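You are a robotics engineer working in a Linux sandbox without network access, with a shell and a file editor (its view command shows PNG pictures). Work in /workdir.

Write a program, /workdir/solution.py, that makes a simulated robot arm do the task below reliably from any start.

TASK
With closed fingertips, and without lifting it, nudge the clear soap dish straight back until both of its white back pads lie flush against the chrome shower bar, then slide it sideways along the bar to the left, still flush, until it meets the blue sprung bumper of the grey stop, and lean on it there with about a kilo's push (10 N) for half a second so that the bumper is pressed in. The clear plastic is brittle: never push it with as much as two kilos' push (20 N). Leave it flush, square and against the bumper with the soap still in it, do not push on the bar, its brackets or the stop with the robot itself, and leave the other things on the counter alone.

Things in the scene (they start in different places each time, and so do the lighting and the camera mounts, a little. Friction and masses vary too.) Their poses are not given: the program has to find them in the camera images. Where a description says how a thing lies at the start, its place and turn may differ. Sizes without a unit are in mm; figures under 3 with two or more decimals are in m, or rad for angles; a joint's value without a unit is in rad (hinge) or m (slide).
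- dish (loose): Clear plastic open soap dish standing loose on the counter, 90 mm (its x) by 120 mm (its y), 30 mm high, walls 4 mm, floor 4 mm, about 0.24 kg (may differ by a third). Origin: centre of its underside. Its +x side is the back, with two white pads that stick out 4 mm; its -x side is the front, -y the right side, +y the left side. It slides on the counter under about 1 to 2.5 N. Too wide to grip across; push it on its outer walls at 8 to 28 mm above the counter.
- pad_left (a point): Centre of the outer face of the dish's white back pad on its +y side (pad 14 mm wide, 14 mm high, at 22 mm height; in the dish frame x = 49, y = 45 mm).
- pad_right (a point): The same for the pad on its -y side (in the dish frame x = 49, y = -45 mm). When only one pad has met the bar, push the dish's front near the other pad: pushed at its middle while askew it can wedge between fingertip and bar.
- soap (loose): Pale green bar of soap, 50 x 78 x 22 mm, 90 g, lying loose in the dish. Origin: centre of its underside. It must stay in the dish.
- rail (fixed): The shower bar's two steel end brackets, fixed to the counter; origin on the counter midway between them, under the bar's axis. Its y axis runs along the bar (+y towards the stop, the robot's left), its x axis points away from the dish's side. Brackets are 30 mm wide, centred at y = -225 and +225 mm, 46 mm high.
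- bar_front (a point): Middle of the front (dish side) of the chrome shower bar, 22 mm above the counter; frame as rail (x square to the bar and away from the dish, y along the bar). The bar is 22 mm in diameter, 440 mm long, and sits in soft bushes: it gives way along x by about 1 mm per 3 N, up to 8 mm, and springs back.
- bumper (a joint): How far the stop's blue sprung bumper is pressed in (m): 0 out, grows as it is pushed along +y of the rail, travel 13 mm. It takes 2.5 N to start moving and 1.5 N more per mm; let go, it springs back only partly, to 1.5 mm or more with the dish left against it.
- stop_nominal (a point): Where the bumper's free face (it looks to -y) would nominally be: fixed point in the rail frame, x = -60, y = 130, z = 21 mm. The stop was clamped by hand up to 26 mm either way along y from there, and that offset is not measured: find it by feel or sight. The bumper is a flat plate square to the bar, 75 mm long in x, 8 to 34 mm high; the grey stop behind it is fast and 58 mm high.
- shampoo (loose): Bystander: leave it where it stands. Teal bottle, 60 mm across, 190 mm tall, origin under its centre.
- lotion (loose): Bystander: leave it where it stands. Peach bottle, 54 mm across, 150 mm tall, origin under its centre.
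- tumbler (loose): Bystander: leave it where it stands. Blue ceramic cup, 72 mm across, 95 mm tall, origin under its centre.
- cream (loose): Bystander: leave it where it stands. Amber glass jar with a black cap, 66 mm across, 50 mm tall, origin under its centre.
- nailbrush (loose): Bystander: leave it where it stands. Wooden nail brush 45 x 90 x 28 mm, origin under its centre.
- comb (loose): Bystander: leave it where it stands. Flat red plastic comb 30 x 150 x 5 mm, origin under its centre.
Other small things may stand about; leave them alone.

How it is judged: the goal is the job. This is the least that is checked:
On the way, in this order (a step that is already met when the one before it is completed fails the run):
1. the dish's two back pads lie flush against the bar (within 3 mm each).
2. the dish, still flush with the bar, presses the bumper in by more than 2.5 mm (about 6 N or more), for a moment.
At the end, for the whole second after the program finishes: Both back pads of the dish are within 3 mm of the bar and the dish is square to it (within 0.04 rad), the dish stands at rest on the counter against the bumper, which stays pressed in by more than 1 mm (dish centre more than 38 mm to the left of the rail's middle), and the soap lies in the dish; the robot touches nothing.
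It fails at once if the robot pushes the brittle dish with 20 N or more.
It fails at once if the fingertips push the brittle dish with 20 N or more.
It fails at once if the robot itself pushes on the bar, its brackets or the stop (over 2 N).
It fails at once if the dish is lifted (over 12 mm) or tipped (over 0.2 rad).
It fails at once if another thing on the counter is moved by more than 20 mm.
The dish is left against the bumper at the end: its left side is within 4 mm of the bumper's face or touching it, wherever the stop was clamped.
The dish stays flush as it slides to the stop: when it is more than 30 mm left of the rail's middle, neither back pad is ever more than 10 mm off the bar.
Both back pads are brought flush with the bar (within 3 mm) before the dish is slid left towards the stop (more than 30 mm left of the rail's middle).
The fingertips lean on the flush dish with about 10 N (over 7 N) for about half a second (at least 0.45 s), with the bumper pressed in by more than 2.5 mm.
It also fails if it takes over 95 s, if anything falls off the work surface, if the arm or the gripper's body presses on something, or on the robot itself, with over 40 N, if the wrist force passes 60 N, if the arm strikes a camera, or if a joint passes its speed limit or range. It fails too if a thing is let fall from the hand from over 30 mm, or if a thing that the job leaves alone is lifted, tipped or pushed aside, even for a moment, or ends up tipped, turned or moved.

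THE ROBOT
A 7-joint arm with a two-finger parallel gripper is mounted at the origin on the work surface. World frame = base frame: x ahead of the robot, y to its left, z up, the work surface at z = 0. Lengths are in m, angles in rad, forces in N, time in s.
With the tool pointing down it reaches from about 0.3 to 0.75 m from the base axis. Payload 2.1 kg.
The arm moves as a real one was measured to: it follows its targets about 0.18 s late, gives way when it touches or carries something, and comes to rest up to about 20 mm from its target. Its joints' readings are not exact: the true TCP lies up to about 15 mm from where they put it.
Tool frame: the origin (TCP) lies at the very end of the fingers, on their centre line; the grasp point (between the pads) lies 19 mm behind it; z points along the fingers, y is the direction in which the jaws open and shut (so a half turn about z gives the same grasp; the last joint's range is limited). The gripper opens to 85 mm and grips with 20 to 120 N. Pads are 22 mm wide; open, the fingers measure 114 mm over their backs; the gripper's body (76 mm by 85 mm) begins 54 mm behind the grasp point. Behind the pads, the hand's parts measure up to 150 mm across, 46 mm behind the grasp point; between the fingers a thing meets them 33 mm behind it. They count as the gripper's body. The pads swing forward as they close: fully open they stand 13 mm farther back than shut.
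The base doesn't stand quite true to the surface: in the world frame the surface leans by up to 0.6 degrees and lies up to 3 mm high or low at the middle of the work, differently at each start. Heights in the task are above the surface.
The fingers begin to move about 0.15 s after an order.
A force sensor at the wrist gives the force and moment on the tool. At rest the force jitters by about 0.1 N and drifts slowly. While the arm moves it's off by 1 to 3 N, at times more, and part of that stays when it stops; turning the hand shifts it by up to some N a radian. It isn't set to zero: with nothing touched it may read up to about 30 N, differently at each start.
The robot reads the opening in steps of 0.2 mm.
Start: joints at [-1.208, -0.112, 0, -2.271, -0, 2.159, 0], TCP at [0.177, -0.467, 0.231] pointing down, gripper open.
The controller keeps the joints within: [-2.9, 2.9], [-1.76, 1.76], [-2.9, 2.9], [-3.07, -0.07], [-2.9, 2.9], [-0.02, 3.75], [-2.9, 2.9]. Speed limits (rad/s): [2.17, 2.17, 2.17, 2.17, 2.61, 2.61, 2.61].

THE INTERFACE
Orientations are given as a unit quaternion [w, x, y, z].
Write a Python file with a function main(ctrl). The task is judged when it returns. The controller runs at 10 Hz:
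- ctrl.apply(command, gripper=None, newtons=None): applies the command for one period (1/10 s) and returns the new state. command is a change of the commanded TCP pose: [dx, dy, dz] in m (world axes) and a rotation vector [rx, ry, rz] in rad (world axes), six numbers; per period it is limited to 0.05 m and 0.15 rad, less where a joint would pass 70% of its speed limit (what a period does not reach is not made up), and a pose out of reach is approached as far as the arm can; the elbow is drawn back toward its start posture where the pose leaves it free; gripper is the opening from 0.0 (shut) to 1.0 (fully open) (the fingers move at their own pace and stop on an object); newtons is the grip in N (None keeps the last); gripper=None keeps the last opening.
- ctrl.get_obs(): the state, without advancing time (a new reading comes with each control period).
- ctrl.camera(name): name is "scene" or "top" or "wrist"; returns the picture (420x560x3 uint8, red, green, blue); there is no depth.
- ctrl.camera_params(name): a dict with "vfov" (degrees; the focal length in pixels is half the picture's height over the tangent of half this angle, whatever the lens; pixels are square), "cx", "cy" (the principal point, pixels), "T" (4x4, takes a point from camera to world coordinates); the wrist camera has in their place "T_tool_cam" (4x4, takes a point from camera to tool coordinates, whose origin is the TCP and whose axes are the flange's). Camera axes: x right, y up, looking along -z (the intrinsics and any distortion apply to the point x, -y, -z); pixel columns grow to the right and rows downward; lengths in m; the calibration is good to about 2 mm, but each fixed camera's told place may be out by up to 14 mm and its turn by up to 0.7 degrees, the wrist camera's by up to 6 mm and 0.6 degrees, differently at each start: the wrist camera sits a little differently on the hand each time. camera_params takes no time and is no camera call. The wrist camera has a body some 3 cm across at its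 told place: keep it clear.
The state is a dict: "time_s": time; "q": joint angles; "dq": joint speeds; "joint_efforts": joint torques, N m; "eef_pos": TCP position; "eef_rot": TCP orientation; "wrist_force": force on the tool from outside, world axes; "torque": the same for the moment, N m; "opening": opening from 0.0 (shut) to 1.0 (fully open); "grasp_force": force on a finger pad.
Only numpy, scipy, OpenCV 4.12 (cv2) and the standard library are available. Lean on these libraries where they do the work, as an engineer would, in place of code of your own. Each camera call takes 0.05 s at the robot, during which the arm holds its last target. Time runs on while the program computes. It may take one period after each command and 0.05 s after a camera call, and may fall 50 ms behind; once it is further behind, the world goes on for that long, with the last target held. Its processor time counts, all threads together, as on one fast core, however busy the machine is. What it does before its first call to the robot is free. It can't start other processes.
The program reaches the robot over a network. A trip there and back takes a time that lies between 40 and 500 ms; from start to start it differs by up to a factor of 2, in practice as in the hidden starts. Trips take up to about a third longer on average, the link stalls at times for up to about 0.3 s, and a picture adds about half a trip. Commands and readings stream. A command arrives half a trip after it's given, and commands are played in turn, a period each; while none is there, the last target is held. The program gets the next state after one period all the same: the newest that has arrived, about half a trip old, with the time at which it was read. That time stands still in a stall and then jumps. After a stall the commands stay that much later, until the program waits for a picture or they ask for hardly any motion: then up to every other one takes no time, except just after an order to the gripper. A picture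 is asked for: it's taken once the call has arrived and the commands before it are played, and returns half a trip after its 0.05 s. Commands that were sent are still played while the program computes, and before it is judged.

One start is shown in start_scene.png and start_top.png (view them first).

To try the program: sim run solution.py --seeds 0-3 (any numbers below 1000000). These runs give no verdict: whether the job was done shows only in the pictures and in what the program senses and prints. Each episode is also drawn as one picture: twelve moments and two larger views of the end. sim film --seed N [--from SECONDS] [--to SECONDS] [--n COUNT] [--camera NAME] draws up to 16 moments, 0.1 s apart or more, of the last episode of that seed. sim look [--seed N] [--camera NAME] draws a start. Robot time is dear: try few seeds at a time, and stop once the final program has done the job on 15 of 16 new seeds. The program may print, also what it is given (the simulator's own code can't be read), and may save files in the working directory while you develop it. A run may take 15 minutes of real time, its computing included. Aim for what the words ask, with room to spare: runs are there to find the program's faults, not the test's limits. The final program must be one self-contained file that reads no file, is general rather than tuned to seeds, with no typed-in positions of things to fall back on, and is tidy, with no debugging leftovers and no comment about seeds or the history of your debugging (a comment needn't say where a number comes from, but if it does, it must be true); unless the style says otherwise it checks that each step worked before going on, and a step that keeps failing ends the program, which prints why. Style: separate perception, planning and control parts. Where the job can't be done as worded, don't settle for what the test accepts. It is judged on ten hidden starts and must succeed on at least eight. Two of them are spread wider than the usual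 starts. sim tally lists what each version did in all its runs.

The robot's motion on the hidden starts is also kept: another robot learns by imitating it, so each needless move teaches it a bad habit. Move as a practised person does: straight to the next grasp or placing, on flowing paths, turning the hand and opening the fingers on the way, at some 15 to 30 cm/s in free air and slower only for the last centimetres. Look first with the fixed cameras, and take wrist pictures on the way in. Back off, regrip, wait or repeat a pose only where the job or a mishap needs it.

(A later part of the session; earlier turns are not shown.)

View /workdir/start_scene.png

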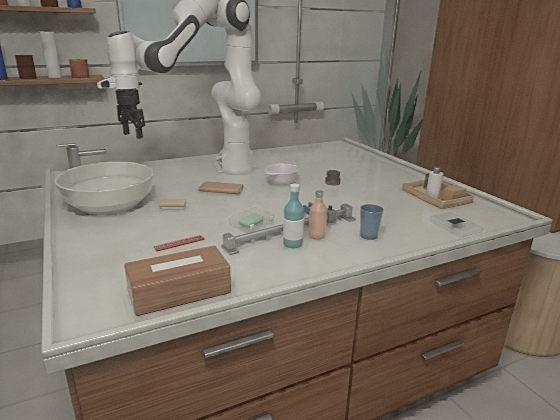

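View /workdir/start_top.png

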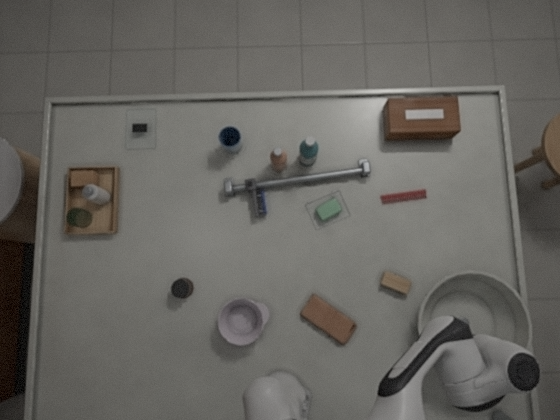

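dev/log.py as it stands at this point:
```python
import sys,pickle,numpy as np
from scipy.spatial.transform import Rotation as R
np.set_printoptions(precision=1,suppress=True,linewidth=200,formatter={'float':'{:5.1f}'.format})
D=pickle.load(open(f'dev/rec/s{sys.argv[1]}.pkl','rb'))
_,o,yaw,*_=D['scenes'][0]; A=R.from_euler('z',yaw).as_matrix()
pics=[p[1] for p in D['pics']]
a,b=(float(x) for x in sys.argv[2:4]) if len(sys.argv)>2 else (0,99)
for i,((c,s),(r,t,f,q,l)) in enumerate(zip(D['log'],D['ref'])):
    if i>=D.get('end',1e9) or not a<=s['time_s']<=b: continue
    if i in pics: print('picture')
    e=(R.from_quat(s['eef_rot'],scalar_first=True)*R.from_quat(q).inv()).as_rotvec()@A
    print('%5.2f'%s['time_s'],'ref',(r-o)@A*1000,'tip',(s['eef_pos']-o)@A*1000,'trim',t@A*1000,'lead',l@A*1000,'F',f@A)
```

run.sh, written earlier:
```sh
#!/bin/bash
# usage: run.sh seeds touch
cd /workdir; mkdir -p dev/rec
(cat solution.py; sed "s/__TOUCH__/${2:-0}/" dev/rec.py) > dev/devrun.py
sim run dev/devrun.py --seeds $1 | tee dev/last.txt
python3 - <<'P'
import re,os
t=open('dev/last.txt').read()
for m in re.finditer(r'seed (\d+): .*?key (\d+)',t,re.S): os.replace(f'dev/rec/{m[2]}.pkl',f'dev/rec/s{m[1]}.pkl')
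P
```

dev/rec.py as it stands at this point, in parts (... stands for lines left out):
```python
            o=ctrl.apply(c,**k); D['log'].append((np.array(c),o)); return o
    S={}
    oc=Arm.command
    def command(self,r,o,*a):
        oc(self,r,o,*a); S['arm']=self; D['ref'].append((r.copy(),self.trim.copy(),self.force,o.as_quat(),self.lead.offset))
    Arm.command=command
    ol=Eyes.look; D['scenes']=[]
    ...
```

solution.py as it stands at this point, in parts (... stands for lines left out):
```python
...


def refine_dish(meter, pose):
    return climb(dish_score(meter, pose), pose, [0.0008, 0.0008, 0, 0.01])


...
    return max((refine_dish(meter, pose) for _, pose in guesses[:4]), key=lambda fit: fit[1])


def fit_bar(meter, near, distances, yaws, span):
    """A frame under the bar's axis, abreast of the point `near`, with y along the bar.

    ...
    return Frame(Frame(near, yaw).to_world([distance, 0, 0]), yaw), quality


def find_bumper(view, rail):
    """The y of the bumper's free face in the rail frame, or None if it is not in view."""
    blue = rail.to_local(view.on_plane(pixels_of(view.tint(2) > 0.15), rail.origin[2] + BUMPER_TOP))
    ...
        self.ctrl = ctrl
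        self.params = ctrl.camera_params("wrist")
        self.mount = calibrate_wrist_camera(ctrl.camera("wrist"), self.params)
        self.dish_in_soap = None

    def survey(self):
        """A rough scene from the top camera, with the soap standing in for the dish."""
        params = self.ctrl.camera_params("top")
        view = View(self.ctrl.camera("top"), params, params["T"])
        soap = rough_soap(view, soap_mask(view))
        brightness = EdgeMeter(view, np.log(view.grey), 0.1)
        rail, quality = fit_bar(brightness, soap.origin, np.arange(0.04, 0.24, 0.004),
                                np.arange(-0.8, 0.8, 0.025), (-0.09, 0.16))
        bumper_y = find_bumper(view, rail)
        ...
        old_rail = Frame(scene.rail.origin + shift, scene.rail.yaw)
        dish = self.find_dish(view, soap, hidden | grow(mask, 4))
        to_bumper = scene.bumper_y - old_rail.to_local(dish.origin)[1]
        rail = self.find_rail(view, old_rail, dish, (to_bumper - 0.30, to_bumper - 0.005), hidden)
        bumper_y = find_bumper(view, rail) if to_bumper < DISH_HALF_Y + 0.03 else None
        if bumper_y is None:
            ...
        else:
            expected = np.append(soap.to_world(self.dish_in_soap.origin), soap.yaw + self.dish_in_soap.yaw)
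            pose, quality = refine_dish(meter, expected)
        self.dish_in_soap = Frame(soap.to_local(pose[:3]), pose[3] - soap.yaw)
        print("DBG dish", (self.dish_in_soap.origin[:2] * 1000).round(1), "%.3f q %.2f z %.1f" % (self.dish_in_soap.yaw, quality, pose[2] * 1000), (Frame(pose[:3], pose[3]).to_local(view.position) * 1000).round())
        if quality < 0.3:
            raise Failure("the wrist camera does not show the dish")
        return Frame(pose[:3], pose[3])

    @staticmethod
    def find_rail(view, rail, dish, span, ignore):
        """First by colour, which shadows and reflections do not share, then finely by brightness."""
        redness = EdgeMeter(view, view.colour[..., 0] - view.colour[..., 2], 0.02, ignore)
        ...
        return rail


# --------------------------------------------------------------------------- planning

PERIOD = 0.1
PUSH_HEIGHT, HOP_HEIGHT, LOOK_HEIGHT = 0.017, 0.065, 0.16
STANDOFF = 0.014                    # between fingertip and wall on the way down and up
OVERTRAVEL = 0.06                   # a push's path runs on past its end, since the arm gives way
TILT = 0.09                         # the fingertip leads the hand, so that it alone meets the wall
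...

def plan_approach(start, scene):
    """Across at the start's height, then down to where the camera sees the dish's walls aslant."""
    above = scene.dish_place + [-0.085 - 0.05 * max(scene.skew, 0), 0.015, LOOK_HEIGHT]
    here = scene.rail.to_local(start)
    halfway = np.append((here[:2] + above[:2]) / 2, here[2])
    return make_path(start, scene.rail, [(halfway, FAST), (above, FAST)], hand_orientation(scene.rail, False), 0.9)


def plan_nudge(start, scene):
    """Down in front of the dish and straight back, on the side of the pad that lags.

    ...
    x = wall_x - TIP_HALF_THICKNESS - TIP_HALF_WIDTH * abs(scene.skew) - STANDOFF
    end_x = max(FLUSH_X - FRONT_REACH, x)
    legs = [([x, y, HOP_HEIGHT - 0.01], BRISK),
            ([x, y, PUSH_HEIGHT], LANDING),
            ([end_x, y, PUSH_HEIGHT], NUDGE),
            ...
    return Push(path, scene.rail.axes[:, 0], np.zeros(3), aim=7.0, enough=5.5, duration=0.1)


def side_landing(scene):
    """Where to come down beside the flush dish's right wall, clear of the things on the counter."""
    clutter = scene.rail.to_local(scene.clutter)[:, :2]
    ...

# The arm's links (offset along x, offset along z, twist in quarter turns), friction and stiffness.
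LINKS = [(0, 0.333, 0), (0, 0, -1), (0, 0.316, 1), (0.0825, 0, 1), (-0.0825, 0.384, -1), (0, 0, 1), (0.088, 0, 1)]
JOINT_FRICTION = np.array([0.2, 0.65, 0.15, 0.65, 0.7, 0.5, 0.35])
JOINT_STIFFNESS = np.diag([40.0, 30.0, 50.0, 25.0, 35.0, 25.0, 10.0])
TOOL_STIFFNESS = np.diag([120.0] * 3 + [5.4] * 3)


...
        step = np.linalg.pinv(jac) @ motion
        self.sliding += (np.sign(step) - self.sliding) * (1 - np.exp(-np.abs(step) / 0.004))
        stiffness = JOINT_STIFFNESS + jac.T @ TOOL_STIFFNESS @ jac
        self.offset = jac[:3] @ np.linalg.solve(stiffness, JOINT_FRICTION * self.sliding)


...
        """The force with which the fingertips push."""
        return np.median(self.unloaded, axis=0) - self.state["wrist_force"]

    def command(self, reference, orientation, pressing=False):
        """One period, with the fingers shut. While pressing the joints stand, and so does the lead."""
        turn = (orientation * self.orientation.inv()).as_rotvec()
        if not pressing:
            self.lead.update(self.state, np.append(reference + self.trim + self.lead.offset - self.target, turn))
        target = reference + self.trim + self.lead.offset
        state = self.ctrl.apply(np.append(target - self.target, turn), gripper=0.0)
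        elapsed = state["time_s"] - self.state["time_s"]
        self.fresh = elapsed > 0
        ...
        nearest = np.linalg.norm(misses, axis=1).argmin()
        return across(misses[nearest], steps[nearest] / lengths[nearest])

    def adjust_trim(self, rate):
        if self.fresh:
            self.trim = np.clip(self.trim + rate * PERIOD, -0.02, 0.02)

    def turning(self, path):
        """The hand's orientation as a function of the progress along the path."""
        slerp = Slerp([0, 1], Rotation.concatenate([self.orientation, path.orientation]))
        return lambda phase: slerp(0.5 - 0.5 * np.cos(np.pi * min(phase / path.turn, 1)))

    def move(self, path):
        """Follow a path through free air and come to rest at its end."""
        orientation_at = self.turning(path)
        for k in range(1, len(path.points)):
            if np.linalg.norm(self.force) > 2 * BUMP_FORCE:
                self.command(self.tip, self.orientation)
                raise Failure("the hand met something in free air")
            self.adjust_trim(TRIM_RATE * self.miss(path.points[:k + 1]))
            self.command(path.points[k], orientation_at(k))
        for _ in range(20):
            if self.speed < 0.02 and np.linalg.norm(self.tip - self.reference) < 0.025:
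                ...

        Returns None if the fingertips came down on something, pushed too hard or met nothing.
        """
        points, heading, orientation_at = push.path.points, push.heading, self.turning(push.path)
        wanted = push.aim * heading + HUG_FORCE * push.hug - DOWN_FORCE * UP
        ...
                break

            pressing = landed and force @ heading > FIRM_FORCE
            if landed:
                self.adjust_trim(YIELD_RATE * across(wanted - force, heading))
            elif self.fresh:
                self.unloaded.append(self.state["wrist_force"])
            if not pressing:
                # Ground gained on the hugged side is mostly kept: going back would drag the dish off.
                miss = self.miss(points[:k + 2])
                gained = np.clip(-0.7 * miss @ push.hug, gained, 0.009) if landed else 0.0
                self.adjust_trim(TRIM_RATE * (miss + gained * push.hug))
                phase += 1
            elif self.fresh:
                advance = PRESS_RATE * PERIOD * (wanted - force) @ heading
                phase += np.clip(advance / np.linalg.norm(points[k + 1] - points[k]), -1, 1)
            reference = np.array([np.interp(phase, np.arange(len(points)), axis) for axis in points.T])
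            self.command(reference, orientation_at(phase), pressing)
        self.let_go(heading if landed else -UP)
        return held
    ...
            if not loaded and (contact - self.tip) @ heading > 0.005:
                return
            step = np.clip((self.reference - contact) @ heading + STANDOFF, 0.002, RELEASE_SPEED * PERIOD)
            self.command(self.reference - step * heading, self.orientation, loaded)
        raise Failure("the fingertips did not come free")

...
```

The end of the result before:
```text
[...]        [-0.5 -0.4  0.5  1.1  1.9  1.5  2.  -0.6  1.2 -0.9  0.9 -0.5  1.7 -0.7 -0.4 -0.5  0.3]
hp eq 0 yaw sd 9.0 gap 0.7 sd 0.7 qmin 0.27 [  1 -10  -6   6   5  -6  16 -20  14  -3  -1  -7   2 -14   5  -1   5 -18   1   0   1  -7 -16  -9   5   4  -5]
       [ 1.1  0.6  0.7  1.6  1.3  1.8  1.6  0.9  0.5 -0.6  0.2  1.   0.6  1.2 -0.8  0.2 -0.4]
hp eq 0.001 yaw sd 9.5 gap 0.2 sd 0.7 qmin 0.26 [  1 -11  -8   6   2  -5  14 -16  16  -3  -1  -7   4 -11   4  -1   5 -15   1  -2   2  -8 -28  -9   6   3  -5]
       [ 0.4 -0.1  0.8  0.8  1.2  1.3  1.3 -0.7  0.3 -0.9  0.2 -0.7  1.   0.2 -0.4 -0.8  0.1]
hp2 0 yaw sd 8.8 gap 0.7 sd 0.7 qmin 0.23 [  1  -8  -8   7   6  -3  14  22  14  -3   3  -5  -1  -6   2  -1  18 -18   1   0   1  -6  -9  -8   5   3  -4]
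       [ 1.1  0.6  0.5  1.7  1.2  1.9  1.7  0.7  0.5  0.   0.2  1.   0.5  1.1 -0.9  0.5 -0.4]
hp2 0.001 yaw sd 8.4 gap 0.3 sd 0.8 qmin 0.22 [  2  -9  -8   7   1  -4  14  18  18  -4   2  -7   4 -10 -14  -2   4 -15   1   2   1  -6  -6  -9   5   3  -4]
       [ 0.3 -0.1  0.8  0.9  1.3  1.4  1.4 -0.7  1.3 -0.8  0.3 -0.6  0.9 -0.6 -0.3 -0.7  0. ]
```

```bash
cd /workdir; python3 - <<'E'
s=open('solution.py').read()
a=s.index("def fit_bar"); b=s.index("def find_bumper")
s=s[:a]+'''def fit_bar(cues, near, distances, yaws, span):
    """A frame under the bar's axis, abreast of the point `near`, with y along the bar.

    The bar is sought at the given distances from that point and with the given yaws, by its
    outline over the stretch `span` of y. Its near side counts for less: the dish blurs it.
    """
    def score(candidates):
        distance, yaw = candidates.T
        away = np.stack([np.cos(yaw), np.sin(yaw), 0 * yaw], axis=1)
        along = np.cross([0, 0, 1], away)
        axis = near + [0, 0, BAR_HEIGHT] + distance[:, None] * away
        flank = np.cross(along, cues[0].view.position - axis)
        flank *= BAR_RADIUS / np.linalg.norm(flank, axis=1, keepdims=True)
        right, left = (axis + y * along for y in span)
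        starts, ends = np.stack([right + flank, left - flank], 1), np.stack([left + flank, right - flank], 1)
        return sum(meter(starts, ends, 80) for meter in cues) @ [0.68, 0.32]

    candidates = grid(distances, yaws)
    steps = [np.ptp(values[:2]) for values in (distances, yaws)]
    (distance, yaw), quality = climb(score, candidates[score(candidates).argmax()], steps)
    return Frame(Frame(near, yaw).to_world([distance, 0, 0]), yaw), quality


'''+s[b:]
s=s.replace("fit_bar(brightness, soap.origin","fit_bar([brightness], soap.origin")
a=s.index("    @staticmethod\n    def find_rail"); b=s.index("# --------------------------------------------------------------------------- planning")
s=s[:a]+'''    def find_rail(self, view, expected, dish, span, ignore):
        """Chrome is bluer than the counter and its shadows, and has a sharp dark outline.

        The bar is fixed, so its direction is the mean over all the looks.
        """
        brightness = np.log(view.grey)
        cues = [EdgeMeter(view, view.colour[..., 0] - view.colour[..., 2], 0.01, ignore),
                EdgeMeter(view, brightness - cv2.GaussianBlur(brightness, (0, 0), 3), 0.03, ignore)]
        distances = np.linspace(-0.035, 0.035, 71) - expected.to_local(dish.origin)[0]
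        rail, quality = fit_bar(cues, dish.origin, distances, expected.yaw + np.linspace(-0.07, 0.07, 19), span)
        print("DBG bar %.1f %.3f q %.2f" % (1000*rail.to_local(dish.origin)[0], rail.yaw, quality))
        if quality < 0.05:
            raise Failure("the wrist camera does not show the bar")
        self.bar_yaws.append(rail.yaw)
        distances = np.linspace(-0.003, 0.003, 13) - rail.to_local(dish.origin)[0]
        return fit_bar(cues, dish.origin, distances, [np.mean(self.bar_yaws)], span)[0]


'''+s[b:]
s=s.replace("        self.dish_in_soap = None\n","        self.dish_in_soap = None\n        self.bar_yaws = []\n")
s=s.replace("to_bumper - 0.005)","to_bumper - 0.01)")
s=s.replace("[0.0008, 0.0008, 0, 0.01]","[0.0008, 0.0008, 0.0008, 0.01]")
s=s.replace("Frame(soap.to_local(pose[:3]), pose[3] - soap.yaw)","Frame(soap.to_local(pose[:3]) * [1, 1, 0], pose[3] - soap.yaw)")
s=s.replace('''PUSH_HEIGHT, HOP_HEIGHT, LOOK_HEIGHT = 0.017, 0.065, 0.16
''','''NUDGE_HEIGHT = 0.011                # any higher, and the finger's back could ride up on the rim
SLIDE_HEIGHT, HOP_HEIGHT, LOOK_HEIGHT = 0.017, 0.065, 0.16
''')
a=s.index("def plan_nudge"); b=s.index("def side_landing")
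s=s[:a]+s[a:b].replace("PUSH_HEIGHT","NUDGE_HEIGHT")+s[b:].replace("PUSH_HEIGHT","SLIDE_HEIGHT")
s=s.replace("[-0.085 - 0.05","[-0.08 - 0.05")
s=s.replace('''JOINT_FRICTION = np.array([0.2, 0.65, 0.15, 0.65, 0.7, 0.5, 0.35])
''','''JOINT_FRICTION = np.array([0.45, 0.85, 0.45, 1.05, 0.8, 0.45, 0.35])
JOINT_BIAS = np.array([0.0, -1.4, 0.2, 1.15, 0.2, 0.3, 0.0])
''').replace("[120.0] * 3 + [5.4] * 3","[440.0] * 3 + [14.4] * 3").replace("JOINT_FRICTION * self.sliding)","JOINT_FRICTION * self.sliding + JOINT_BIAS)")
s=s.replace('''    def turning(self, path):
        """The hand's orientation as a function of the progress along the path."""
''','''    def begin(self, path):
        """Drop the last path's trim. Returns the orientation as a function of progress along this one."""
        self.target_trim_dummy = None
''').replace("        self.target_trim_dummy = None\n","        self.trim = np.zeros(3)\n").replace("self.turning(","self.begin(")
s=s.replace("self.lead.update(self.state, np.append(reference + self.trim + self.lead.offset - self.target, turn))","self.lead.update(self.state, np.append(reference - self.reference + self.trimming, turn))")
s=s.replace("        target = reference + self.trim + self.lead.offset\n","        self.trim = np.clip(self.trim + self.trimming, -0.02, 0.02)\n        target = reference + self.trim + self.lead.offset\n")
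s=s.replace("def command(self, reference, orientation, pressing=False):","def command(self, reference, orientation, trim_rate=0.0, pressing=False):")
s=s.replace("        if not pressing:\n            self.lead.update","        trimming = trim_rate * PERIOD if self.fresh else 0.0\n        if not pressing:\n            self.lead.update").replace("self.trimming","trimming")
a=s.index("    def adjust_trim"); b=s.index("    def begin")
s=s[:a]+s[b:]
s=s.replace('''            self.adjust_trim(TRIM_RATE * self.miss(path.points[:k + 1]))
            self.command(path.points[k], orientation_at(k))''','''            self.command(path.points[k], orientation_at(k), TRIM_RATE * self.miss(path.points[:k + 1]))''')
s=s.replace('''            if landed:
                self.adjust_trim(YIELD_RATE * across(wanted - force, heading))
            elif self.fresh:
''','''            trim_rate = YIELD_RATE * across(wanted - force, heading) if landed else np.zeros(3)
            if self.fresh and not landed:
''').replace("self.adjust_trim(TRIM_RATE * (miss + gained * push.hug))","trim_rate += TRIM_RATE * (miss + gained * push.hug)").replace("orientation_at(phase), pressing)","orientation_at(phase), trim_rate, pressing)").replace("self.orientation, loaded)","self.orientation, pressing=loaded)")
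open('solution.py','w').write(s)
s=open('dev/rec.py').read()
s=s.replace("def command(self,r,o,*a):\n        oc(self,r,o,*a)","def command(self,r,o,*a,**k):\n        oc(self,r,o,*a,**k)")
open('dev/rec.py','w').write(s)
E
python3 dev/replay.py 11 21 5 17 27 9| grep "pads\|seed"; dev/run.sh 11,8,16,22 0 | cut -c1-220;  python3 dev/log.py 11 2.5 15
```

```text
seed 11 touch None
    pads 46.6 and 23.4 mm from the bar, skew 0.261 rad, 171.8 mm to the bumper z 7.7 t 0.36
    pads 8.7 and 5.2 mm from the bar, skew 0.038 rad, 184.8 mm to the bumper z 3.6 t 0.15
    pads 0.0 and 1.6 mm from the bar, skew -0.017 rad, 186.6 mm to the bumper z 3.2 t 0.14
    pads 1.1 and 1.9 mm from the bar, skew -0.009 rad, -0.7 mm to the bumper z 0.4 t 0.14
    pads 0.8 and 1.6 mm from the bar, skew -0.009 rad, -3.0 mm to the bumper z 1.5 t 0.20
    pads 1.2 and 1.6 mm from the bar, skew -0.004 rad, -1.1 mm to the bumper z 1.3 t 0.14
seed 21 touch 0.01055374419622809
    pads 44.6 and 20.7 mm from the bar, skew 0.269 rad, 168.6 mm to the bumper z 13.6 t 0.36
    pads -1.4 and 0.0 mm from the bar, skew -0.016 rad, 182.7 mm to the bumper z 9.7 t 0.16
    pads -0.1 and -0.2 mm from the bar, skew 0.001 rad, 1.8 mm to the bumper z 6.5 t 0.16
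seed 5 touch 0.0077652446837485
    pads 37.4 and 61.6 mm from the bar, skew -0.272 rad, 133.6 mm to the bumper z 8.0 t 0.32
    pads -0.5 and -0.7 mm from the bar, skew 0.002 rad, 128.3 mm to the bumper z 6.7 t 0.17
    pads 0.2 and -0.7 mm from the bar, skew 0.010 rad, 0.8 mm to the bumper z 6.2 t 0.14
seed 17 touch None
    pads 50.2 and 37.8 mm from the bar, skew 0.137 rad, 142.6 mm to the bumper z 7.4 t 0.32
    pads -0.8 and -0.7 mm from the bar, skew -0.001 rad, 149.4 mm to the bumper z 6.5 t 0.15
    pads 0.2 and 0.2 mm from the bar, skew -0.001 rad, 1.0 mm to the bumper z 5.3 t 0.13
seed 27 touch None
    pads 34.1 and 45.7 mm from the bar, skew -0.129 rad, 220.3 mm to the bumper z 7.6 t 0.35
    pads -1.1 and -0.4 mm from the bar, skew -0.007 rad, 216.8 mm to the bumper z 9.2 t 0.16
    pads 1.0 and 1.3 mm from the bar, skew -0.003 rad, 0.6 mm to the bumper z 7.0 t 0.12
seed 9 touch None
    pads 22.0 and 47.8 mm from the bar, skew -0.290 rad, 130.9 mm to the bumper z 8.6 t 0.33
    pads -0.8 and -0.5 mm from the bar, skew -0.002 rad, 122.7 mm to the bumper z 6.2 t 0.15
    pads -0.3 and -0.0 mm from the bar, skew -0.003 rad, 1.4 mm to the bumper z 4.7 t 0.14
seed 11: ran (18.04 s, 0.08 s of it while the program computed)
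  peaks (forces smoothed over 0.04 s; joint_speed as a share of its limit): {'wrist_N': 10.99, 'joint_speed': 0.37}
  printed:
    DBG survey [ 0.3801 -0.2023  0.    ] -0.1801532745361323 0.5076287531852722 0.23496848672868026
    DBG dish [-3.4  3.6] -0.049 q 4.20 z 7.6 [-98. 129. 294.]
    DBG bar -93.4 -0.161 q 0.52
    Found: pads 46.7 and 23.4 mm from the bar, skew 0.262 rad, 171.7 mm to the bumper
    DBG dish [-1.9  1.7] -0.054 q 4.08 z 2.8 [-36.  -3. 217.]
    DBG bar -60.8 -0.162 q 0.20
    Nudge held at 8.5 N: pads 0.2 and 1.5 mm from the bar, skew -0.015 rad, 182.1 mm to the bumper
    DBG dish [-1.9  1.9] -0.052 q 3.76 z 1.2 [-42.  10. 275.]
    DBG bar -61.2 -0.180 q 0.33
    Lean held at 10.5 N: pads 1.0 and 1.8 mm from the bar, skew -0.009 rad, -0.8 mm to the bumper
    Done: the dish is flush with the bar and against the bumper.
    key 73805022
seed 8: ran (24.39 s, 0.14 s of it while the program computed)
  peaks (forces smoothed over 0.04 s; joint_speed as a share of its limit): {'wrist_N': 12.27, 'joint_speed': 0.28}
  printed:
    DBG survey [ 0.505  -0.0653  0.    ] 0.10083427429199293 0.45398392319679265 0.24407960676857676
    DBG dish [-1.6  4.5] 0.083 q 3.72 z 8.2 [-109.   65.  294.]
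    DBG bar -107.9 0.136 q 0.72
    Found: pads 38.5 and 60.2 mm from the bar, skew -0.244 rad, 176.9 mm to the bumper
    DBG dish [-0.4  2.9] 0.088 q 2.96 z 0.8 [-33. -26. 215.]
    DBG bar -63.4 0.135 q 0.18
    Nudge held at 7.3 N: pads 2.8 and 4.0 mm from the bar, skew -0.014 rad, 169.8 mm to the bumper
    DBG dish [0.1 3.5] 0.089 q 3.38 z 5.3 [-33. -18. 205.]
    DBG bar -61.1 0.131 q 0.16
    Nudge held at 7.4 N: pads 0.6 and 1.5 mm from the bar, skew -0.010 rad, 168.9 mm to the bumper
    DBG dish [0.1 3.9] 0.098 q 4.52 z 4.4 [-37.   5. 269.]
    DBG bar -61.1 0.117 q 0.54
    Lean held at 11.3 N: pads 0.9 and 1.2 mm from the bar, skew -0.003 rad, -0.9 mm to the bumper
    Done: the dish is flush with the bar and against the bumper.
    key 74463427
seed 16: ran (17.69 s, 0.13 s of it while the program computed)
  peaks (forces smoothed over 0.04 s; joint_speed as a share of its limit): {'wrist_N': 10.91, 'joint_speed': 0.3}
  printed:
    DBG survey [ 0.453  -0.1437  0.    ] -0.06718940734863221 0.5066761159896851 0.19240819204369441
    DBG dish [-7.2  4.8] 0.087 q 4.66 z 13.0 [-117.   53.  283.]
    DBG bar -116.1 -0.034 q 0.74
    Found: pads 45.3 and 71.0 mm from the bar, skew -0.289 rad, 123.3 mm to the bumper
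    DBG dish [-5.6  4.1] 0.097 q 2.79 z 9.9 [-36. -28. 210.]
    DBG bar -51.9 -0.012 q 0.17
    Nudge held at 6.8 N: pads -8.6 and -6.3 mm from the bar, skew -0.026 rad, 114.0 mm to the bumper
    DBG dish [-2.8  4. ] 0.109 q 4.16 z 5.0 [-49.   9. 273.]
    DBG bar -58.5 -0.043 q 0.44
    Lean held at 10.7 N: pads -1.8 and -0.9 mm from the bar, skew -0.010 rad, 0.8 mm to the bumper
    Done: the dish is flush with the bar and against the bumper.
    key 77615000
seed 22: ran (17.29 s, 0.07 s of it while the program computed)
  peaks (forces smoothed over 0.04 s; joint_speed as a share of its limit): {'wrist_N': 10.72, 'joint_speed': 0.29}
  printed:
    DBG survey [ 0.4749 -0.0715  0.    ] 0.054294967651367904 0.5932488012313843 0.17639570623904652
    DBG dish [-2.1 -1. ] 0.004 q 3.92 z 8.4 [-118.   68.  294.]
    DBG bar -92.1 0.089 q 1.13
    Found: pads 21.7 and 46.2 mm from the bar, skew -0.276 rad, 116.1 mm to the bumper
    DBG dish [-1.4 -1.7] 0.006 q 2.21 z 5.9 [-44. -24. 215.]
    DBG bar -59.1 0.091 q 0.42
    Nudge held at 7.9 N: pads -1.2 and -0.5 mm from the bar, skew -0.008 rad, 107.9 mm to the bumper
    DBG dish [ 1.  -2.4] 0.023 q 3.88 z 2.4 [-46.  10. 276.]
    DBG bar -58.8 0.085 q 0.64
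    Lean held at 10.4 N: pads -1.2 and -1.4 mm from the bar, skew 0.002 rad, 1.1 mm to the bumper
    Done: the dish is flush with the bar and against the bumper.
    key 76484015
seed 8 drawn, picture: /workdir/pics/film_18_8.png
seed 11 drawn, picture: /workdir/pics/film_18_11.png
seed 16 drawn, picture: /workdir/pics/film_18_16.png
seed 22 drawn, picture: /workdir/pics/film_18_22.png
4 run
picture
 2.83 ref [-206.4  19.7 151.0] tip [-212.7  18.7 149.8] trim [  1.5   0.1   0.5] lead [  5.9   1.9   2.3] F [  0.7  -0.1   0.4]
 2.94 ref [-204.6  19.5 145.3] tip [-212.6  18.7 149.8] trim [  2.7   0.4   0.8] lead [  6.1   1.8   2.4] F [  0.9  -0.3   0.2]
 3.04 ref [-200.9  19.0 133.8] tip [-211.1  18.7 150.4] trim [  3.9   0.6   1.2] lead [  5.6   1.6   2.1] F [  0.3  -0.4   0.1]
 3.13 ref [-195.9  18.3 118.2] tip [-208.4  18.4 150.4] trim [  4.8   0.8   1.5] lead [  3.5   1.2   0.8] F [  0.3  -0.3  -0.7]
 3.23 ref [-190.4  17.6 101.0] tip [-204.2  17.6 146.5] trim [  5.2   1.0   1.6] lead [  2.0   0.7  -0.1] F [ -0.1   0.4  -0.5]
 3.34 ref [-185.0  16.9  84.1] tip [-197.9  16.5 136.5] trim [  5.0   1.4   1.6] lead [  1.4   0.4  -0.3] F [ -0.0  -0.5  -0.3]
 3.43 ref [-180.4  16.3  68.3] tip [-192.5  16.1 123.3] trim [  4.4   1.9   1.3] lead [  1.1   0.1  -0.2] F [ -1.5  -0.2  -0.6]
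 3.53 ref [-177.3  15.9  54.7] tip [-187.7  16.4 105.7] trim [  3.5   2.4   1.0] lead [  0.9   0.1  -0.1] F [ -0.9   1.0  -1.0]
 3.64 ref [-175.9  15.8  43.7] tip [-184.7  17.2  85.4] trim [  2.7   2.7   0.8] lead [  0.7   0.0   0.1] F [ -0.1  -1.4   0.4]
 3.72 ref [-175.6  15.7  34.2] tip [-183.9  17.7  72.3] trim [  2.6   2.6   0.7] lead [  0.4  -0.4   0.3] F [  0.6  -0.5   1.4]
 3.72 ref [-175.4  15.7  25.5] tip [-183.9  17.7  72.3] trim [  3.0   2.4   0.9] lead [  0.3  -0.8   0.4] F [  0.6  -0.5   1.4]
 3.94 ref [-174.6  15.7  18.2] tip [-182.9  18.2  43.8] trim [  3.0   2.4   0.9] lead [  0.9  -0.9   0.5] F [ -0.3  -0.2   1.1]
 4.03 ref [-172.4  15.7  13.5] tip [-182.7  18.7  37.2] trim [  4.4   1.9   1.0] lead [  5.7  -0.9   1.1] F [ -0.2   0.0   1.2]
 4.14 ref [-168.9  15.7  11.4] tip [-181.6  18.5  33.7] trim [  5.8   1.3   1.1] lead [  6.1  -0.9   1.1] F [  0.6   0.5   1.2]
 4.24 ref [-164.7  15.7  11.0] tip [-180.4  17.3  30.4] trim [  7.0   0.8   1.1] lead [  6.1  -0.9   1.0] F [  0.5  -0.3   0.4]
 4.34 ref [-160.2  15.7  11.0] tip [-178.7  16.8  25.8] trim [  8.0   0.5   1.1] lead [  5.9  -0.6   1.5] F [  0.7   0.3   0.1]
 4.44 ref [-155.7  15.7  11.0] tip [-174.0  17.7  21.4] trim [  8.7   0.3   1.1] lead [  5.8  -0.6   1.7] F [  0.6  -0.4   0.1]
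 4.54 ref [-151.2  15.7  11.0] tip [-168.0  18.0  18.2] trim [  8.5  -0.1   1.1] lead [  5.7  -0.6   1.8] F [ -0.0  -0.8  -0.1]
 4.63 ref [-146.7  15.7  11.0] tip [-162.6  16.5  16.5] trim [  7.4  -0.6   0.6] lead [  5.5  -1.5   1.6] F [  0.3   0.3  -0.5]
 4.74 ref [-142.2  15.7  11.0] tip [-155.8  15.0  15.9] trim [  7.4  -0.7  -0.5] lead [  5.5  -1.6   1.5] F [  0.3  -0.3   0.3]
 4.84 ref [-137.7  15.7  11.0] tip [-150.6  14.8  15.6] trim [  7.4  -0.5  -1.7] lead [  5.7  -0.9   1.5] F [  0.9   0.1  -1.2]
 4.93 ref [-133.2  15.7  11.0] tip [-146.5  14.9  15.7] trim [  7.4  -0.3  -2.4] lead [  5.8  -0.7   1.5] F [  0.5   0.0  -1.1]
 5.04 ref [-128.7  15.7  11.0] tip [-142.3  14.5  15.7] trim [  7.4  -0.2  -3.2] lead [  5.8  -0.7   1.5] F [  1.1   0.3  -2.0]
 5.14 ref [-124.3  15.7  11.0] tip [-138.0  14.1  15.5] trim [  7.4  -0.0  -3.7] lead [  5.7  -0.7   1.5] F [  1.5  -0.4  -2.6]
 5.24 ref [-120.3  15.7  11.0] tip [-133.2  14.2  15.2] trim [  7.4   0.4  -4.0] lead [  5.7  -0.7   1.5] F [  0.8   0.1  -2.6]
 5.33 ref [-116.8  15.7  11.0] tip [-128.6  14.6  14.7] trim [  7.4   0.7  -4.2] lead [  5.7  -0.7   1.4] F [  1.4   0.0  -2.1]
 5.44 ref [-113.6  15.7  11.0] tip [-123.5  15.2  13.9] trim [  7.4   0.9  -4.4] lead [  5.7  -0.8   1.4] F [  1.9  -0.8  -3.4]
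 5.54 ref [-110.6  15.7  11.0] tip [-119.5  16.0  13.0] trim [  7.4   1.2  -4.2] lead [  5.7  -0.8   1.3] F [  1.3  -1.0  -2.9]
 5.64 ref [-107.6  15.7  11.0] tip [-115.5  16.7  12.5] trim [  7.4   1.5  -3.9] lead [  5.7  -0.8   1.3] F [  1.7  -0.7  -1.9]
 5.74 ref [-104.6  15.7  11.0] tip [-114.1  16.8  11.6] trim [  7.4   1.5  -3.8] lead [  5.8  -0.8   1.2] F [  4.2   0.5  -4.0]
 5.84 ref [-101.6  15.7  11.0] tip [-114.0  16.7  10.8] trim [  7.4   1.1  -2.8] lead [  5.7  -0.8   1.2] F [  5.2  -0.0  -4.7]
 5.94 ref [-100.5  15.7  11.0] tip [-113.6  16.7  10.6] trim [  7.4   1.1  -1.5] lead [  5.7  -0.8   1.2] F [  6.3   0.0  -5.5]
 6.04 ref [-100.1  15.7  11.0] tip [-113.2  16.7  10.7] trim [  7.4   1.1  -0.0] lead [  5.7  -0.8   1.2] F [  7.8  -0.0  -5.8]
 6.14 ref [-100.5  15.7  11.0] tip [-112.8  16.6  10.8] trim [  7.4   1.1   1.5] lead [  5.7  -0.8   1.2] F [  8.5  -0.2  -5.9]
 6.24 ref [-102.2  15.7  11.0] tip [-112.6  16.6  10.9] trim [  0.0   1.1   1.5] lead [  5.7  -0.8   1.2] F [  8.8  -0.3  -5.5]
 6.34 ref [-111.2  15.7  11.0] tip [-112.6  16.6  11.0] trim [  0.0   1.1   1.5] lead [  5.7  -0.8   1.2] F [  8.5  -0.1  -4.3]
 6.43 ref [-120.2  15.7  11.0] tip [-112.6  16.5  11.1] trim [  0.0   1.1   1.5] lead [  5.7  -0.8   1.2] F [  8.5  -0.4  -4.0]
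 6.54 ref [-126.8  15.7  11.0] tip [-112.7  16.5  11.0] trim [  0.0   1.1   1.5] lead [  5.7  -0.8   1.2] F [  7.7  -1.2  -4.8]
 6.64 ref [-128.8  15.7  11.0] tip [-113.0  16.5  10.9] trim [  0.0   1.1   1.5] lead [  5.7  -0.8   1.2] F [  5.1  -1.3  -5.1]
 6.74 ref [-130.8  15.7  11.0] tip [-114.1  16.6  10.3] trim [  0.0   1.1   1.5] lead [  5.7  -0.8   1.2] F [  1.6  -0.6  -2.4]
 6.83 ref [-132.8  15.7  11.0] tip [-115.5  16.6   9.5] trim [  0.0   1.1   1.5] lead [ -0.1  -0.3   5.0] F [ -0.4  -0.3  -0.4]
 6.94 ref [-134.8  15.7  11.0] tip [-118.0  16.4   8.0] trim [  0.0   1.1   1.5] lead [ -1.5  -0.3   6.3] F [ -1.1   0.1  -0.3]
 7.04 ref [-134.8  15.7  12.5] tip [-120.8  16.1   6.8] trim [ -3.4  -0.1   0.0] lead [ -2.2  -0.1   7.5] F [ -0.4  -0.1  -0.3]
 7.14 ref [-134.8  15.7  18.5] tip [-123.8  16.2   6.5] trim [ -6.2  -0.2   0.0] lead [ -2.4   0.1   8.1] F [ -0.9   0.3  -0.4]
 7.23 ref [-134.5  15.0  29.7] tip [-127.8  16.3   7.7] trim [ -8.4  -0.3   0.0] lead [ -2.4   0.1   8.2] F [ -0.4   0.1   0.1]
 7.33 ref [-132.7  11.4  42.6] tip [-132.0  16.1   9.8] trim [ -9.8  -0.4   0.0] lead [ -0.6  -0.4   7.9] F [ -0.1   0.3   0.1]
 7.43 ref [-128.7   3.0  52.1] tip [-135.6  15.5  12.5] trim [-10.3  -0.5   0.0] lead [  3.4  -1.5   7.2] F [  0.2   0.3   0.3]
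 7.53 ref [-122.4 -10.0  56.9] tip [-137.8  14.3  17.0] trim [-10.2  -0.4   0.0] lead [  4.5  -1.7   3.9] F [  0.2   0.0   0.6]
 7.63 ref [-114.8 -25.5  59.1] tip [-139.4  12.7  24.7] trim [ -9.6  -0.2   0.0] lead [  5.0  -2.8   1.3] F [  0.7  -0.4  -0.0]
 7.74 ref [-107.0 -41.6  60.7] tip [-140.2   8.5  36.7] trim [ -8.6   0.4   0.0] lead [  4.8  -3.1   1.4] F [ -0.3  -0.5  -0.7]
 7.84 ref [-99.4 -57.4  62.3] tip [-138.0   1.0  48.2] trim [ -7.3   1.2   0.1] lead [  4.7  -3.0   1.7] F [  0.4  -0.9  -1.8]
 7.94 ref [-92.8 -70.9  63.6] tip [-132.6  -9.7  56.5] trim [ -5.7   2.2   0.2] lead [  4.6  -3.0   1.9] F [  0.9  -0.8  -0.2]
 8.04 ref [-88.4 -80.0  64.5] tip [-126.1 -22.8  62.4] trim [ -4.0   2.9   0.0] lead [  4.5  -3.0   2.1] F [  0.0   0.4   0.0]
 8.14 ref [-86.4 -84.1  64.9] tip [-118.8 -37.4  66.5] trim [ -2.4   3.6  -0.8] lead [  4.4  -3.1   2.1] F [ -0.9  -0.4   0.3]
 8.24 ref [-86.0 -85.0  65.0] tip [-110.9 -52.4  68.8] trim [ -0.7   4.3  -2.1] lead [  4.7  -2.9   1.8] F [  0.1   1.0  -0.5]
 8.33 ref [-86.0 -85.0  65.0] tip [-103.7 -64.8  69.5] trim [ -0.7   4.3  -2.1] lead [  4.6  -3.1   1.7] F [ -0.5   1.3  -0.3]
 8.44 ref [-86.0 -85.0  65.0] tip [-96.3 -75.9  68.9] trim [ -0.7   4.3  -2.1] lead [  4.6  -3.1   1.7] F [ -0.1   1.5  -0.2]
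 8.54 ref [-86.0 -85.0  65.0] tip [-91.2 -81.3  67.1] trim [ -0.7   4.3  -2.1] lead [  4.6  -3.2   1.7] F [ -0.4   1.7   0.1]
 8.64 ref [-86.0 -85.0  65.0] tip [-88.0 -83.0  64.7] trim [ -0.7   4.3  -2.1] lead [  4.6  -3.2   1.6] F [ -0.6   0.5  -0.2]
 8.74 ref [-86.0 -85.0  65.0] tip [-87.0 -83.4  63.0] trim [ -0.7   4.3  -2.1] lead [  4.6  -3.3   1.6] F [ -0.0   0.3  -0.1]
 8.84 ref [-86.0 -85.0  65.0] tip [-87.0 -83.4  62.4] trim [ -0.7   4.3  -2.1] lead [  4.6  -3.3   1.6] F [ -0.2   0.3  -0.1]
picture
 9.17 ref [-86.0 -85.9  63.8] tip [-86.8 -83.5  62.5] trim [  0.2  -0.5   0.3] lead [  4.7  -3.4   1.3] F [  0.1   0.2  -0.2]
 9.27 ref [-85.8 -88.5  59.3] tip [-86.7 -83.6  62.6] trim [  0.4  -0.9   0.6] lead [  5.1  -3.9   0.6] F [  0.1   0.2   0.2]
 9.37 ref [-85.7 -91.9  51.4] tip [-86.0 -84.8  63.4] trim [  0.5  -1.3   0.9] lead [  5.1  -4.0   0.5] F [  0.2  -0.2  -0.3]
 9.47 ref [-85.5 -94.5  41.7] tip [-85.2 -87.5  63.1] trim [  0.5  -1.5   1.1] lead [  5.1  -4.0   0.5] F [ -0.3  -0.0  -0.1]
 9.57 ref [-85.5 -95.4  32.3] tip [-85.7 -90.0  59.7] trim [  0.4  -1.3   1.0] lead [  5.3  -3.7   0.5] F [ -0.2   0.5  -0.5]
 9.67 ref [-85.5 -95.1  23.8] tip [-87.1 -92.2  53.0] trim [  0.4  -1.0   0.8] lead [  3.8  -2.4   0.5] F [ -0.6   0.2   0.0]
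 9.77 ref [-85.5 -93.9  17.3] tip [-87.8 -94.3  43.9] trim [  0.7  -0.9   0.8] lead [  2.9  -1.1   0.4] F [ -0.3   0.4  -0.3]
 9.87 ref [-85.5 -91.2  13.6] tip [-88.8 -94.9  33.5] trim [  1.1  -0.8   0.8] lead [  2.2   0.7   0.5] F [ -0.4  -0.2  -0.7]
 9.97 ref [-85.5 -87.2  12.4] tip [-90.1 -94.6  23.9] trim [  1.8  -0.9   0.8] lead [  2.0   1.9   0.6] F [  0.3  -0.1   0.2]
10.07 ref [-85.4 -82.2  12.2] tip [-90.3 -92.7  16.9] trim [  2.7  -1.0   0.8] lead [  0.9   2.7   3.7] F [ -0.2   0.4   0.2]
10.17 ref [-85.2 -76.3  12.2] tip [-89.1 -89.4  13.2] trim [  4.3  -1.1   0.5] lead [  0.5   2.9   4.8] F [ -0.3   0.3   0.2]
10.27 ref [-84.8 -69.8  12.2] tip [-87.1 -85.6  12.8] trim [  5.6  -1.1   0.2] lead [  0.1   3.1   5.8] F [ -0.8   0.3  -0.4]
10.36 ref [-84.5 -62.8  12.2] tip [-84.8 -81.7  12.9] trim [  6.7  -1.1   0.1] lead [ -0.1   3.2   6.3] F [ -0.0   0.3   0.3]
10.46 ref [-84.1 -55.8  12.2] tip [-82.4 -77.0  12.9] trim [  7.2  -1.1  -0.3] lead [ -0.2   3.2   6.5] F [  0.7   0.7  -0.1]
10.57 ref [-83.7 -48.9  12.2] tip [-80.7 -71.9  12.3] trim [  7.4  -1.1  -0.5] lead [ -0.2   3.2   6.6] F [  0.5   1.2  -0.1]
10.66 ref [-83.3 -41.9  12.2] tip [-79.2 -66.6  11.8] trim [  7.5  -1.1  -0.7] lead [ -0.3   3.2   6.6] F [  0.9   1.4  -0.6]
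10.77 ref [-82.9 -34.9  12.2] tip [-77.9 -59.1  11.2] trim [  7.5  -1.0  -0.6] lead [ -0.3   3.2   6.6] F [  1.0   1.4   0.0]
10.87 ref [-82.6 -27.9  12.2] tip [-77.0 -51.7  10.9] trim [  7.3  -0.9  -0.5] lead [ -0.4   3.2   6.7] F [  1.2   1.1  -0.4]
10.97 ref [-82.2 -20.9  12.2] tip [-76.4 -44.2  10.8] trim [  7.1  -0.9  -0.3] lead [ -0.4   3.2   6.7] F [  0.3   0.8  -0.6]
11.06 ref [-81.8 -13.9  12.2] tip [-76.2 -37.5  10.7] trim [  7.1  -0.8   0.0] lead [ -0.5   3.2   6.7] F [  0.7   1.3  -0.0]
11.17 ref [-81.4  -6.9  12.2] tip [-76.0 -29.6  10.7] trim [  7.1  -0.7   0.2] lead [ -0.5   3.2   6.8] F [  0.9   0.4   0.3]
11.27 ref [-81.0   0.1  12.2] tip [-75.7 -22.3  10.7] trim [  7.0  -0.6   0.3] lead [ -0.6   3.2   6.8] F [ -0.0   1.0   0.8]
11.37 ref [-80.7   7.1  12.2] tip [-75.4 -15.0  10.7] trim [  7.2  -0.6   0.2] lead [ -0.6   3.2   6.8] F [  0.7   0.8   0.7]
11.46 ref [-80.3  14.1  12.2] tip [-75.1  -8.4  10.6] trim [  7.3  -0.5   0.1] lead [ -0.7   3.2   6.8] F [  0.5   0.5   1.0]
11.57 ref [-79.9  21.0  12.2] tip [-74.7  -0.6  10.6] trim [  7.4  -0.4  -0.0] lead [ -0.7   3.1   6.8] F [  0.9   0.7   0.7]
11.67 ref [-79.5  28.0  12.2] tip [-74.4   6.5  10.6] trim [  7.4  -0.4  -0.0] lead [ -0.8   3.1   6.9] F [  0.6   1.1   1.0]
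11.77 ref [-79.1  35.0  12.2] tip [-74.1  13.5  10.5] trim [  7.5  -0.3  -0.2] lead [ -0.8   3.1   6.9] F [  0.1   0.5   0.3]
11.87 ref [-78.8  42.0  12.2] tip [-73.8  20.5  10.5] trim [  7.7  -0.2  -0.1] lead [ -0.9   3.0   6.9] F [  1.1   1.0   0.1]
11.97 ref [-78.4  49.0  12.2] tip [-73.5  27.6  10.5] trim [  7.7  -0.2   0.1] lead [ -0.9   3.0   6.9] F [  1.3   0.6  -0.0]
12.07 ref [-78.0  56.0  12.2] tip [-73.2  34.7  10.4] trim [  7.6  -0.1   0.3] lead [ -1.0   2.9   6.9] F [  1.0   0.7   0.5]
12.17 ref [-77.6  63.0  12.2] tip [-72.7  41.8  10.5] trim [  7.7  -0.0   0.3] lead [ -1.1   2.8   6.9] F [  0.9   0.5   0.5]
12.27 ref [-77.2  70.0  12.2] tip [-72.2  48.8  10.7] trim [  7.7   0.0   0.4] lead [ -1.1   2.7   6.9] F [  0.3   0.8   0.3]
12.37 ref [-76.9  77.0  12.2] tip [-71.7  56.0  10.8] trim [  7.9   0.1   0.4] lead [ -1.2   2.6   6.9] F [  0.6   1.1   0.2]
12.46 ref [-76.5  83.9  12.2] tip [-71.2  62.5  10.9] trim [  8.0   0.2   0.5] lead [ -1.3   2.5   6.9] F [  0.8   0.4   0.5]
12.57 ref [-76.1  90.7  12.2] tip [-70.8  70.2  11.0] trim [  8.0   0.2   0.4] lead [ -1.3   2.4   7.0] F [  0.8   1.3   0.8]
12.67 ref [-75.8  96.8  12.2] tip [-70.4  77.2  11.1] trim [  8.0   0.3   0.3] lead [ -1.3   2.3   7.0] F [  1.1   1.3   1.7]
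12.77 ref [-75.6 101.6  12.2] tip [-70.1  84.2  11.1] trim [  7.9   0.4  -0.2] lead [ -1.4   2.3   7.0] F [  0.3   0.9   0.9]
12.87 ref [-75.6 105.4  12.2] tip [-69.8  90.8  11.0] trim [  8.0   0.4  -0.4] lead [ -1.4   2.3   7.0] F [  0.4   0.6   0.3]
12.97 ref [-75.6 108.5  12.2] tip [-69.6  96.6  11.0] trim [  8.2   0.5  -0.4] lead [ -1.5   2.2   7.0] F [  0.5   0.6   0.4]
13.07 ref [-75.6 111.5  12.2] tip [-69.4 101.1  11.0] trim [  8.3   0.6  -0.4] lead [ -1.5   2.2   7.0] F [  1.2   0.9  -0.1]
13.11 ref [-75.6 114.5  12.2] tip [-69.4 102.6  11.0] trim [  8.2   0.6  -0.3] lead [ -1.5   2.2   7.0] F [  0.9   1.1  -0.5]
13.27 ref [-75.5 117.5  12.2] tip [-69.2 107.5  11.0] trim [  8.2   0.6  -0.0] lead [ -1.5   2.2   7.0] F [  1.0   1.6  -0.1]
13.37 ref [-75.5 120.5  12.2] tip [-69.3 108.2  11.0] trim [  8.2   0.6   0.1] lead [ -1.6   2.1   7.0] F [  0.8   3.2   0.7]
13.46 ref [-75.5 123.5  12.2] tip [-69.3 108.5  11.0] trim [  8.2   0.6  -0.0] lead [ -1.6   2.1   7.0] F [  1.0   4.6   0.7]
13.57 ref [-75.5 126.5  12.2] tip [-69.3 109.3  11.0] trim [  8.5   0.6  -0.4] lead [ -1.6   2.1   7.0] F [  1.2   6.1   0.6]
13.67 ref [-75.5 129.1  12.2] tip [-69.2 110.4  11.0] trim [  8.6   0.6  -0.7] lead [ -1.6   2.1   7.0] F [  1.3   7.4   0.6]
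13.77 ref [-75.5 130.9  12.2] tip [-69.2 111.2  11.0] trim [  8.8   0.6  -1.0] lead [ -1.6   2.1   7.0] F [  1.6   8.2   0.3]
13.86 ref [-75.5 132.3  12.2] tip [-69.2 111.7  11.0] trim [  8.8   0.6  -1.3] lead [ -1.6   2.1   7.0] F [  1.7   9.0   0.2]
13.97 ref [-75.5 133.2  12.2] tip [-69.2 112.3  11.0] trim [  8.9   0.6  -1.5] lead [ -1.6   2.1   7.0] F [  1.6   9.4  -0.1]
14.07 ref [-75.5 133.8  12.2] tip [-69.2 112.6  11.0] trim [  8.9   0.6  -1.6] lead [ -1.6   2.1   7.0] F [  2.2  10.3  -0.7]
14.17 ref [-75.5 133.9  12.2] tip [-69.2 112.8  11.0] trim [  8.8   0.6  -1.5] lead [ -1.6   2.1   7.0] F [  2.3  10.6  -0.6]
14.27 ref [-75.5 133.9  12.2] tip [-69.2 112.9  11.0] trim [  8.6   0.6  -1.5] lead [ -1.6   2.1   7.0] F [  2.1  10.5  -0.8]
14.37 ref [-75.5 125.5  12.2] tip [-69.2 112.9  11.0] trim [  8.6  -0.0  -1.5] lead [ -1.6   2.1   7.0] F [  2.0  10.6  -0.8]
14.47 ref [-75.5 116.5  12.2] tip [-69.2 112.8  11.0] trim [  8.6  -0.0  -1.5] lead [ -1.6   2.1   7.0] F [  2.1   9.1  -0.8]
14.57 ref [-75.6 107.5  12.2] tip [-69.2 112.6  11.0] trim [  8.6  -0.0  -1.5] lead [ -1.6   2.1   7.0] F [  0.9   5.5  -0.7]
14.67 ref [-75.6  98.9  12.2] tip [-69.2 112.3  11.0] trim [  8.6  -0.0  -1.5] lead [ -1.6   2.1   7.0] F [  0.6   2.5  -0.9]
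14.77 ref [-75.6  96.9  12.2] tip [-69.4 110.7  11.0] trim [  8.6  -0.0  -1.5] lead [ -1.6   2.1   7.0] F [  0.1   0.2  -0.3]
14.87 ref [-75.6  94.9  12.2] tip [-69.6 107.7  11.0] trim [  8.6  -0.0  -1.5] lead [ -0.7   0.0   6.5] F [  0.2  -1.3   0.2]
14.97 ref [-75.6  94.9  13.7] tip [-69.9 103.7  10.9] trim [ -1.2  -2.6   0.0] lead [ -1.9  -0.7   7.5] F [ -0.7  -0.5  -0.2]
```

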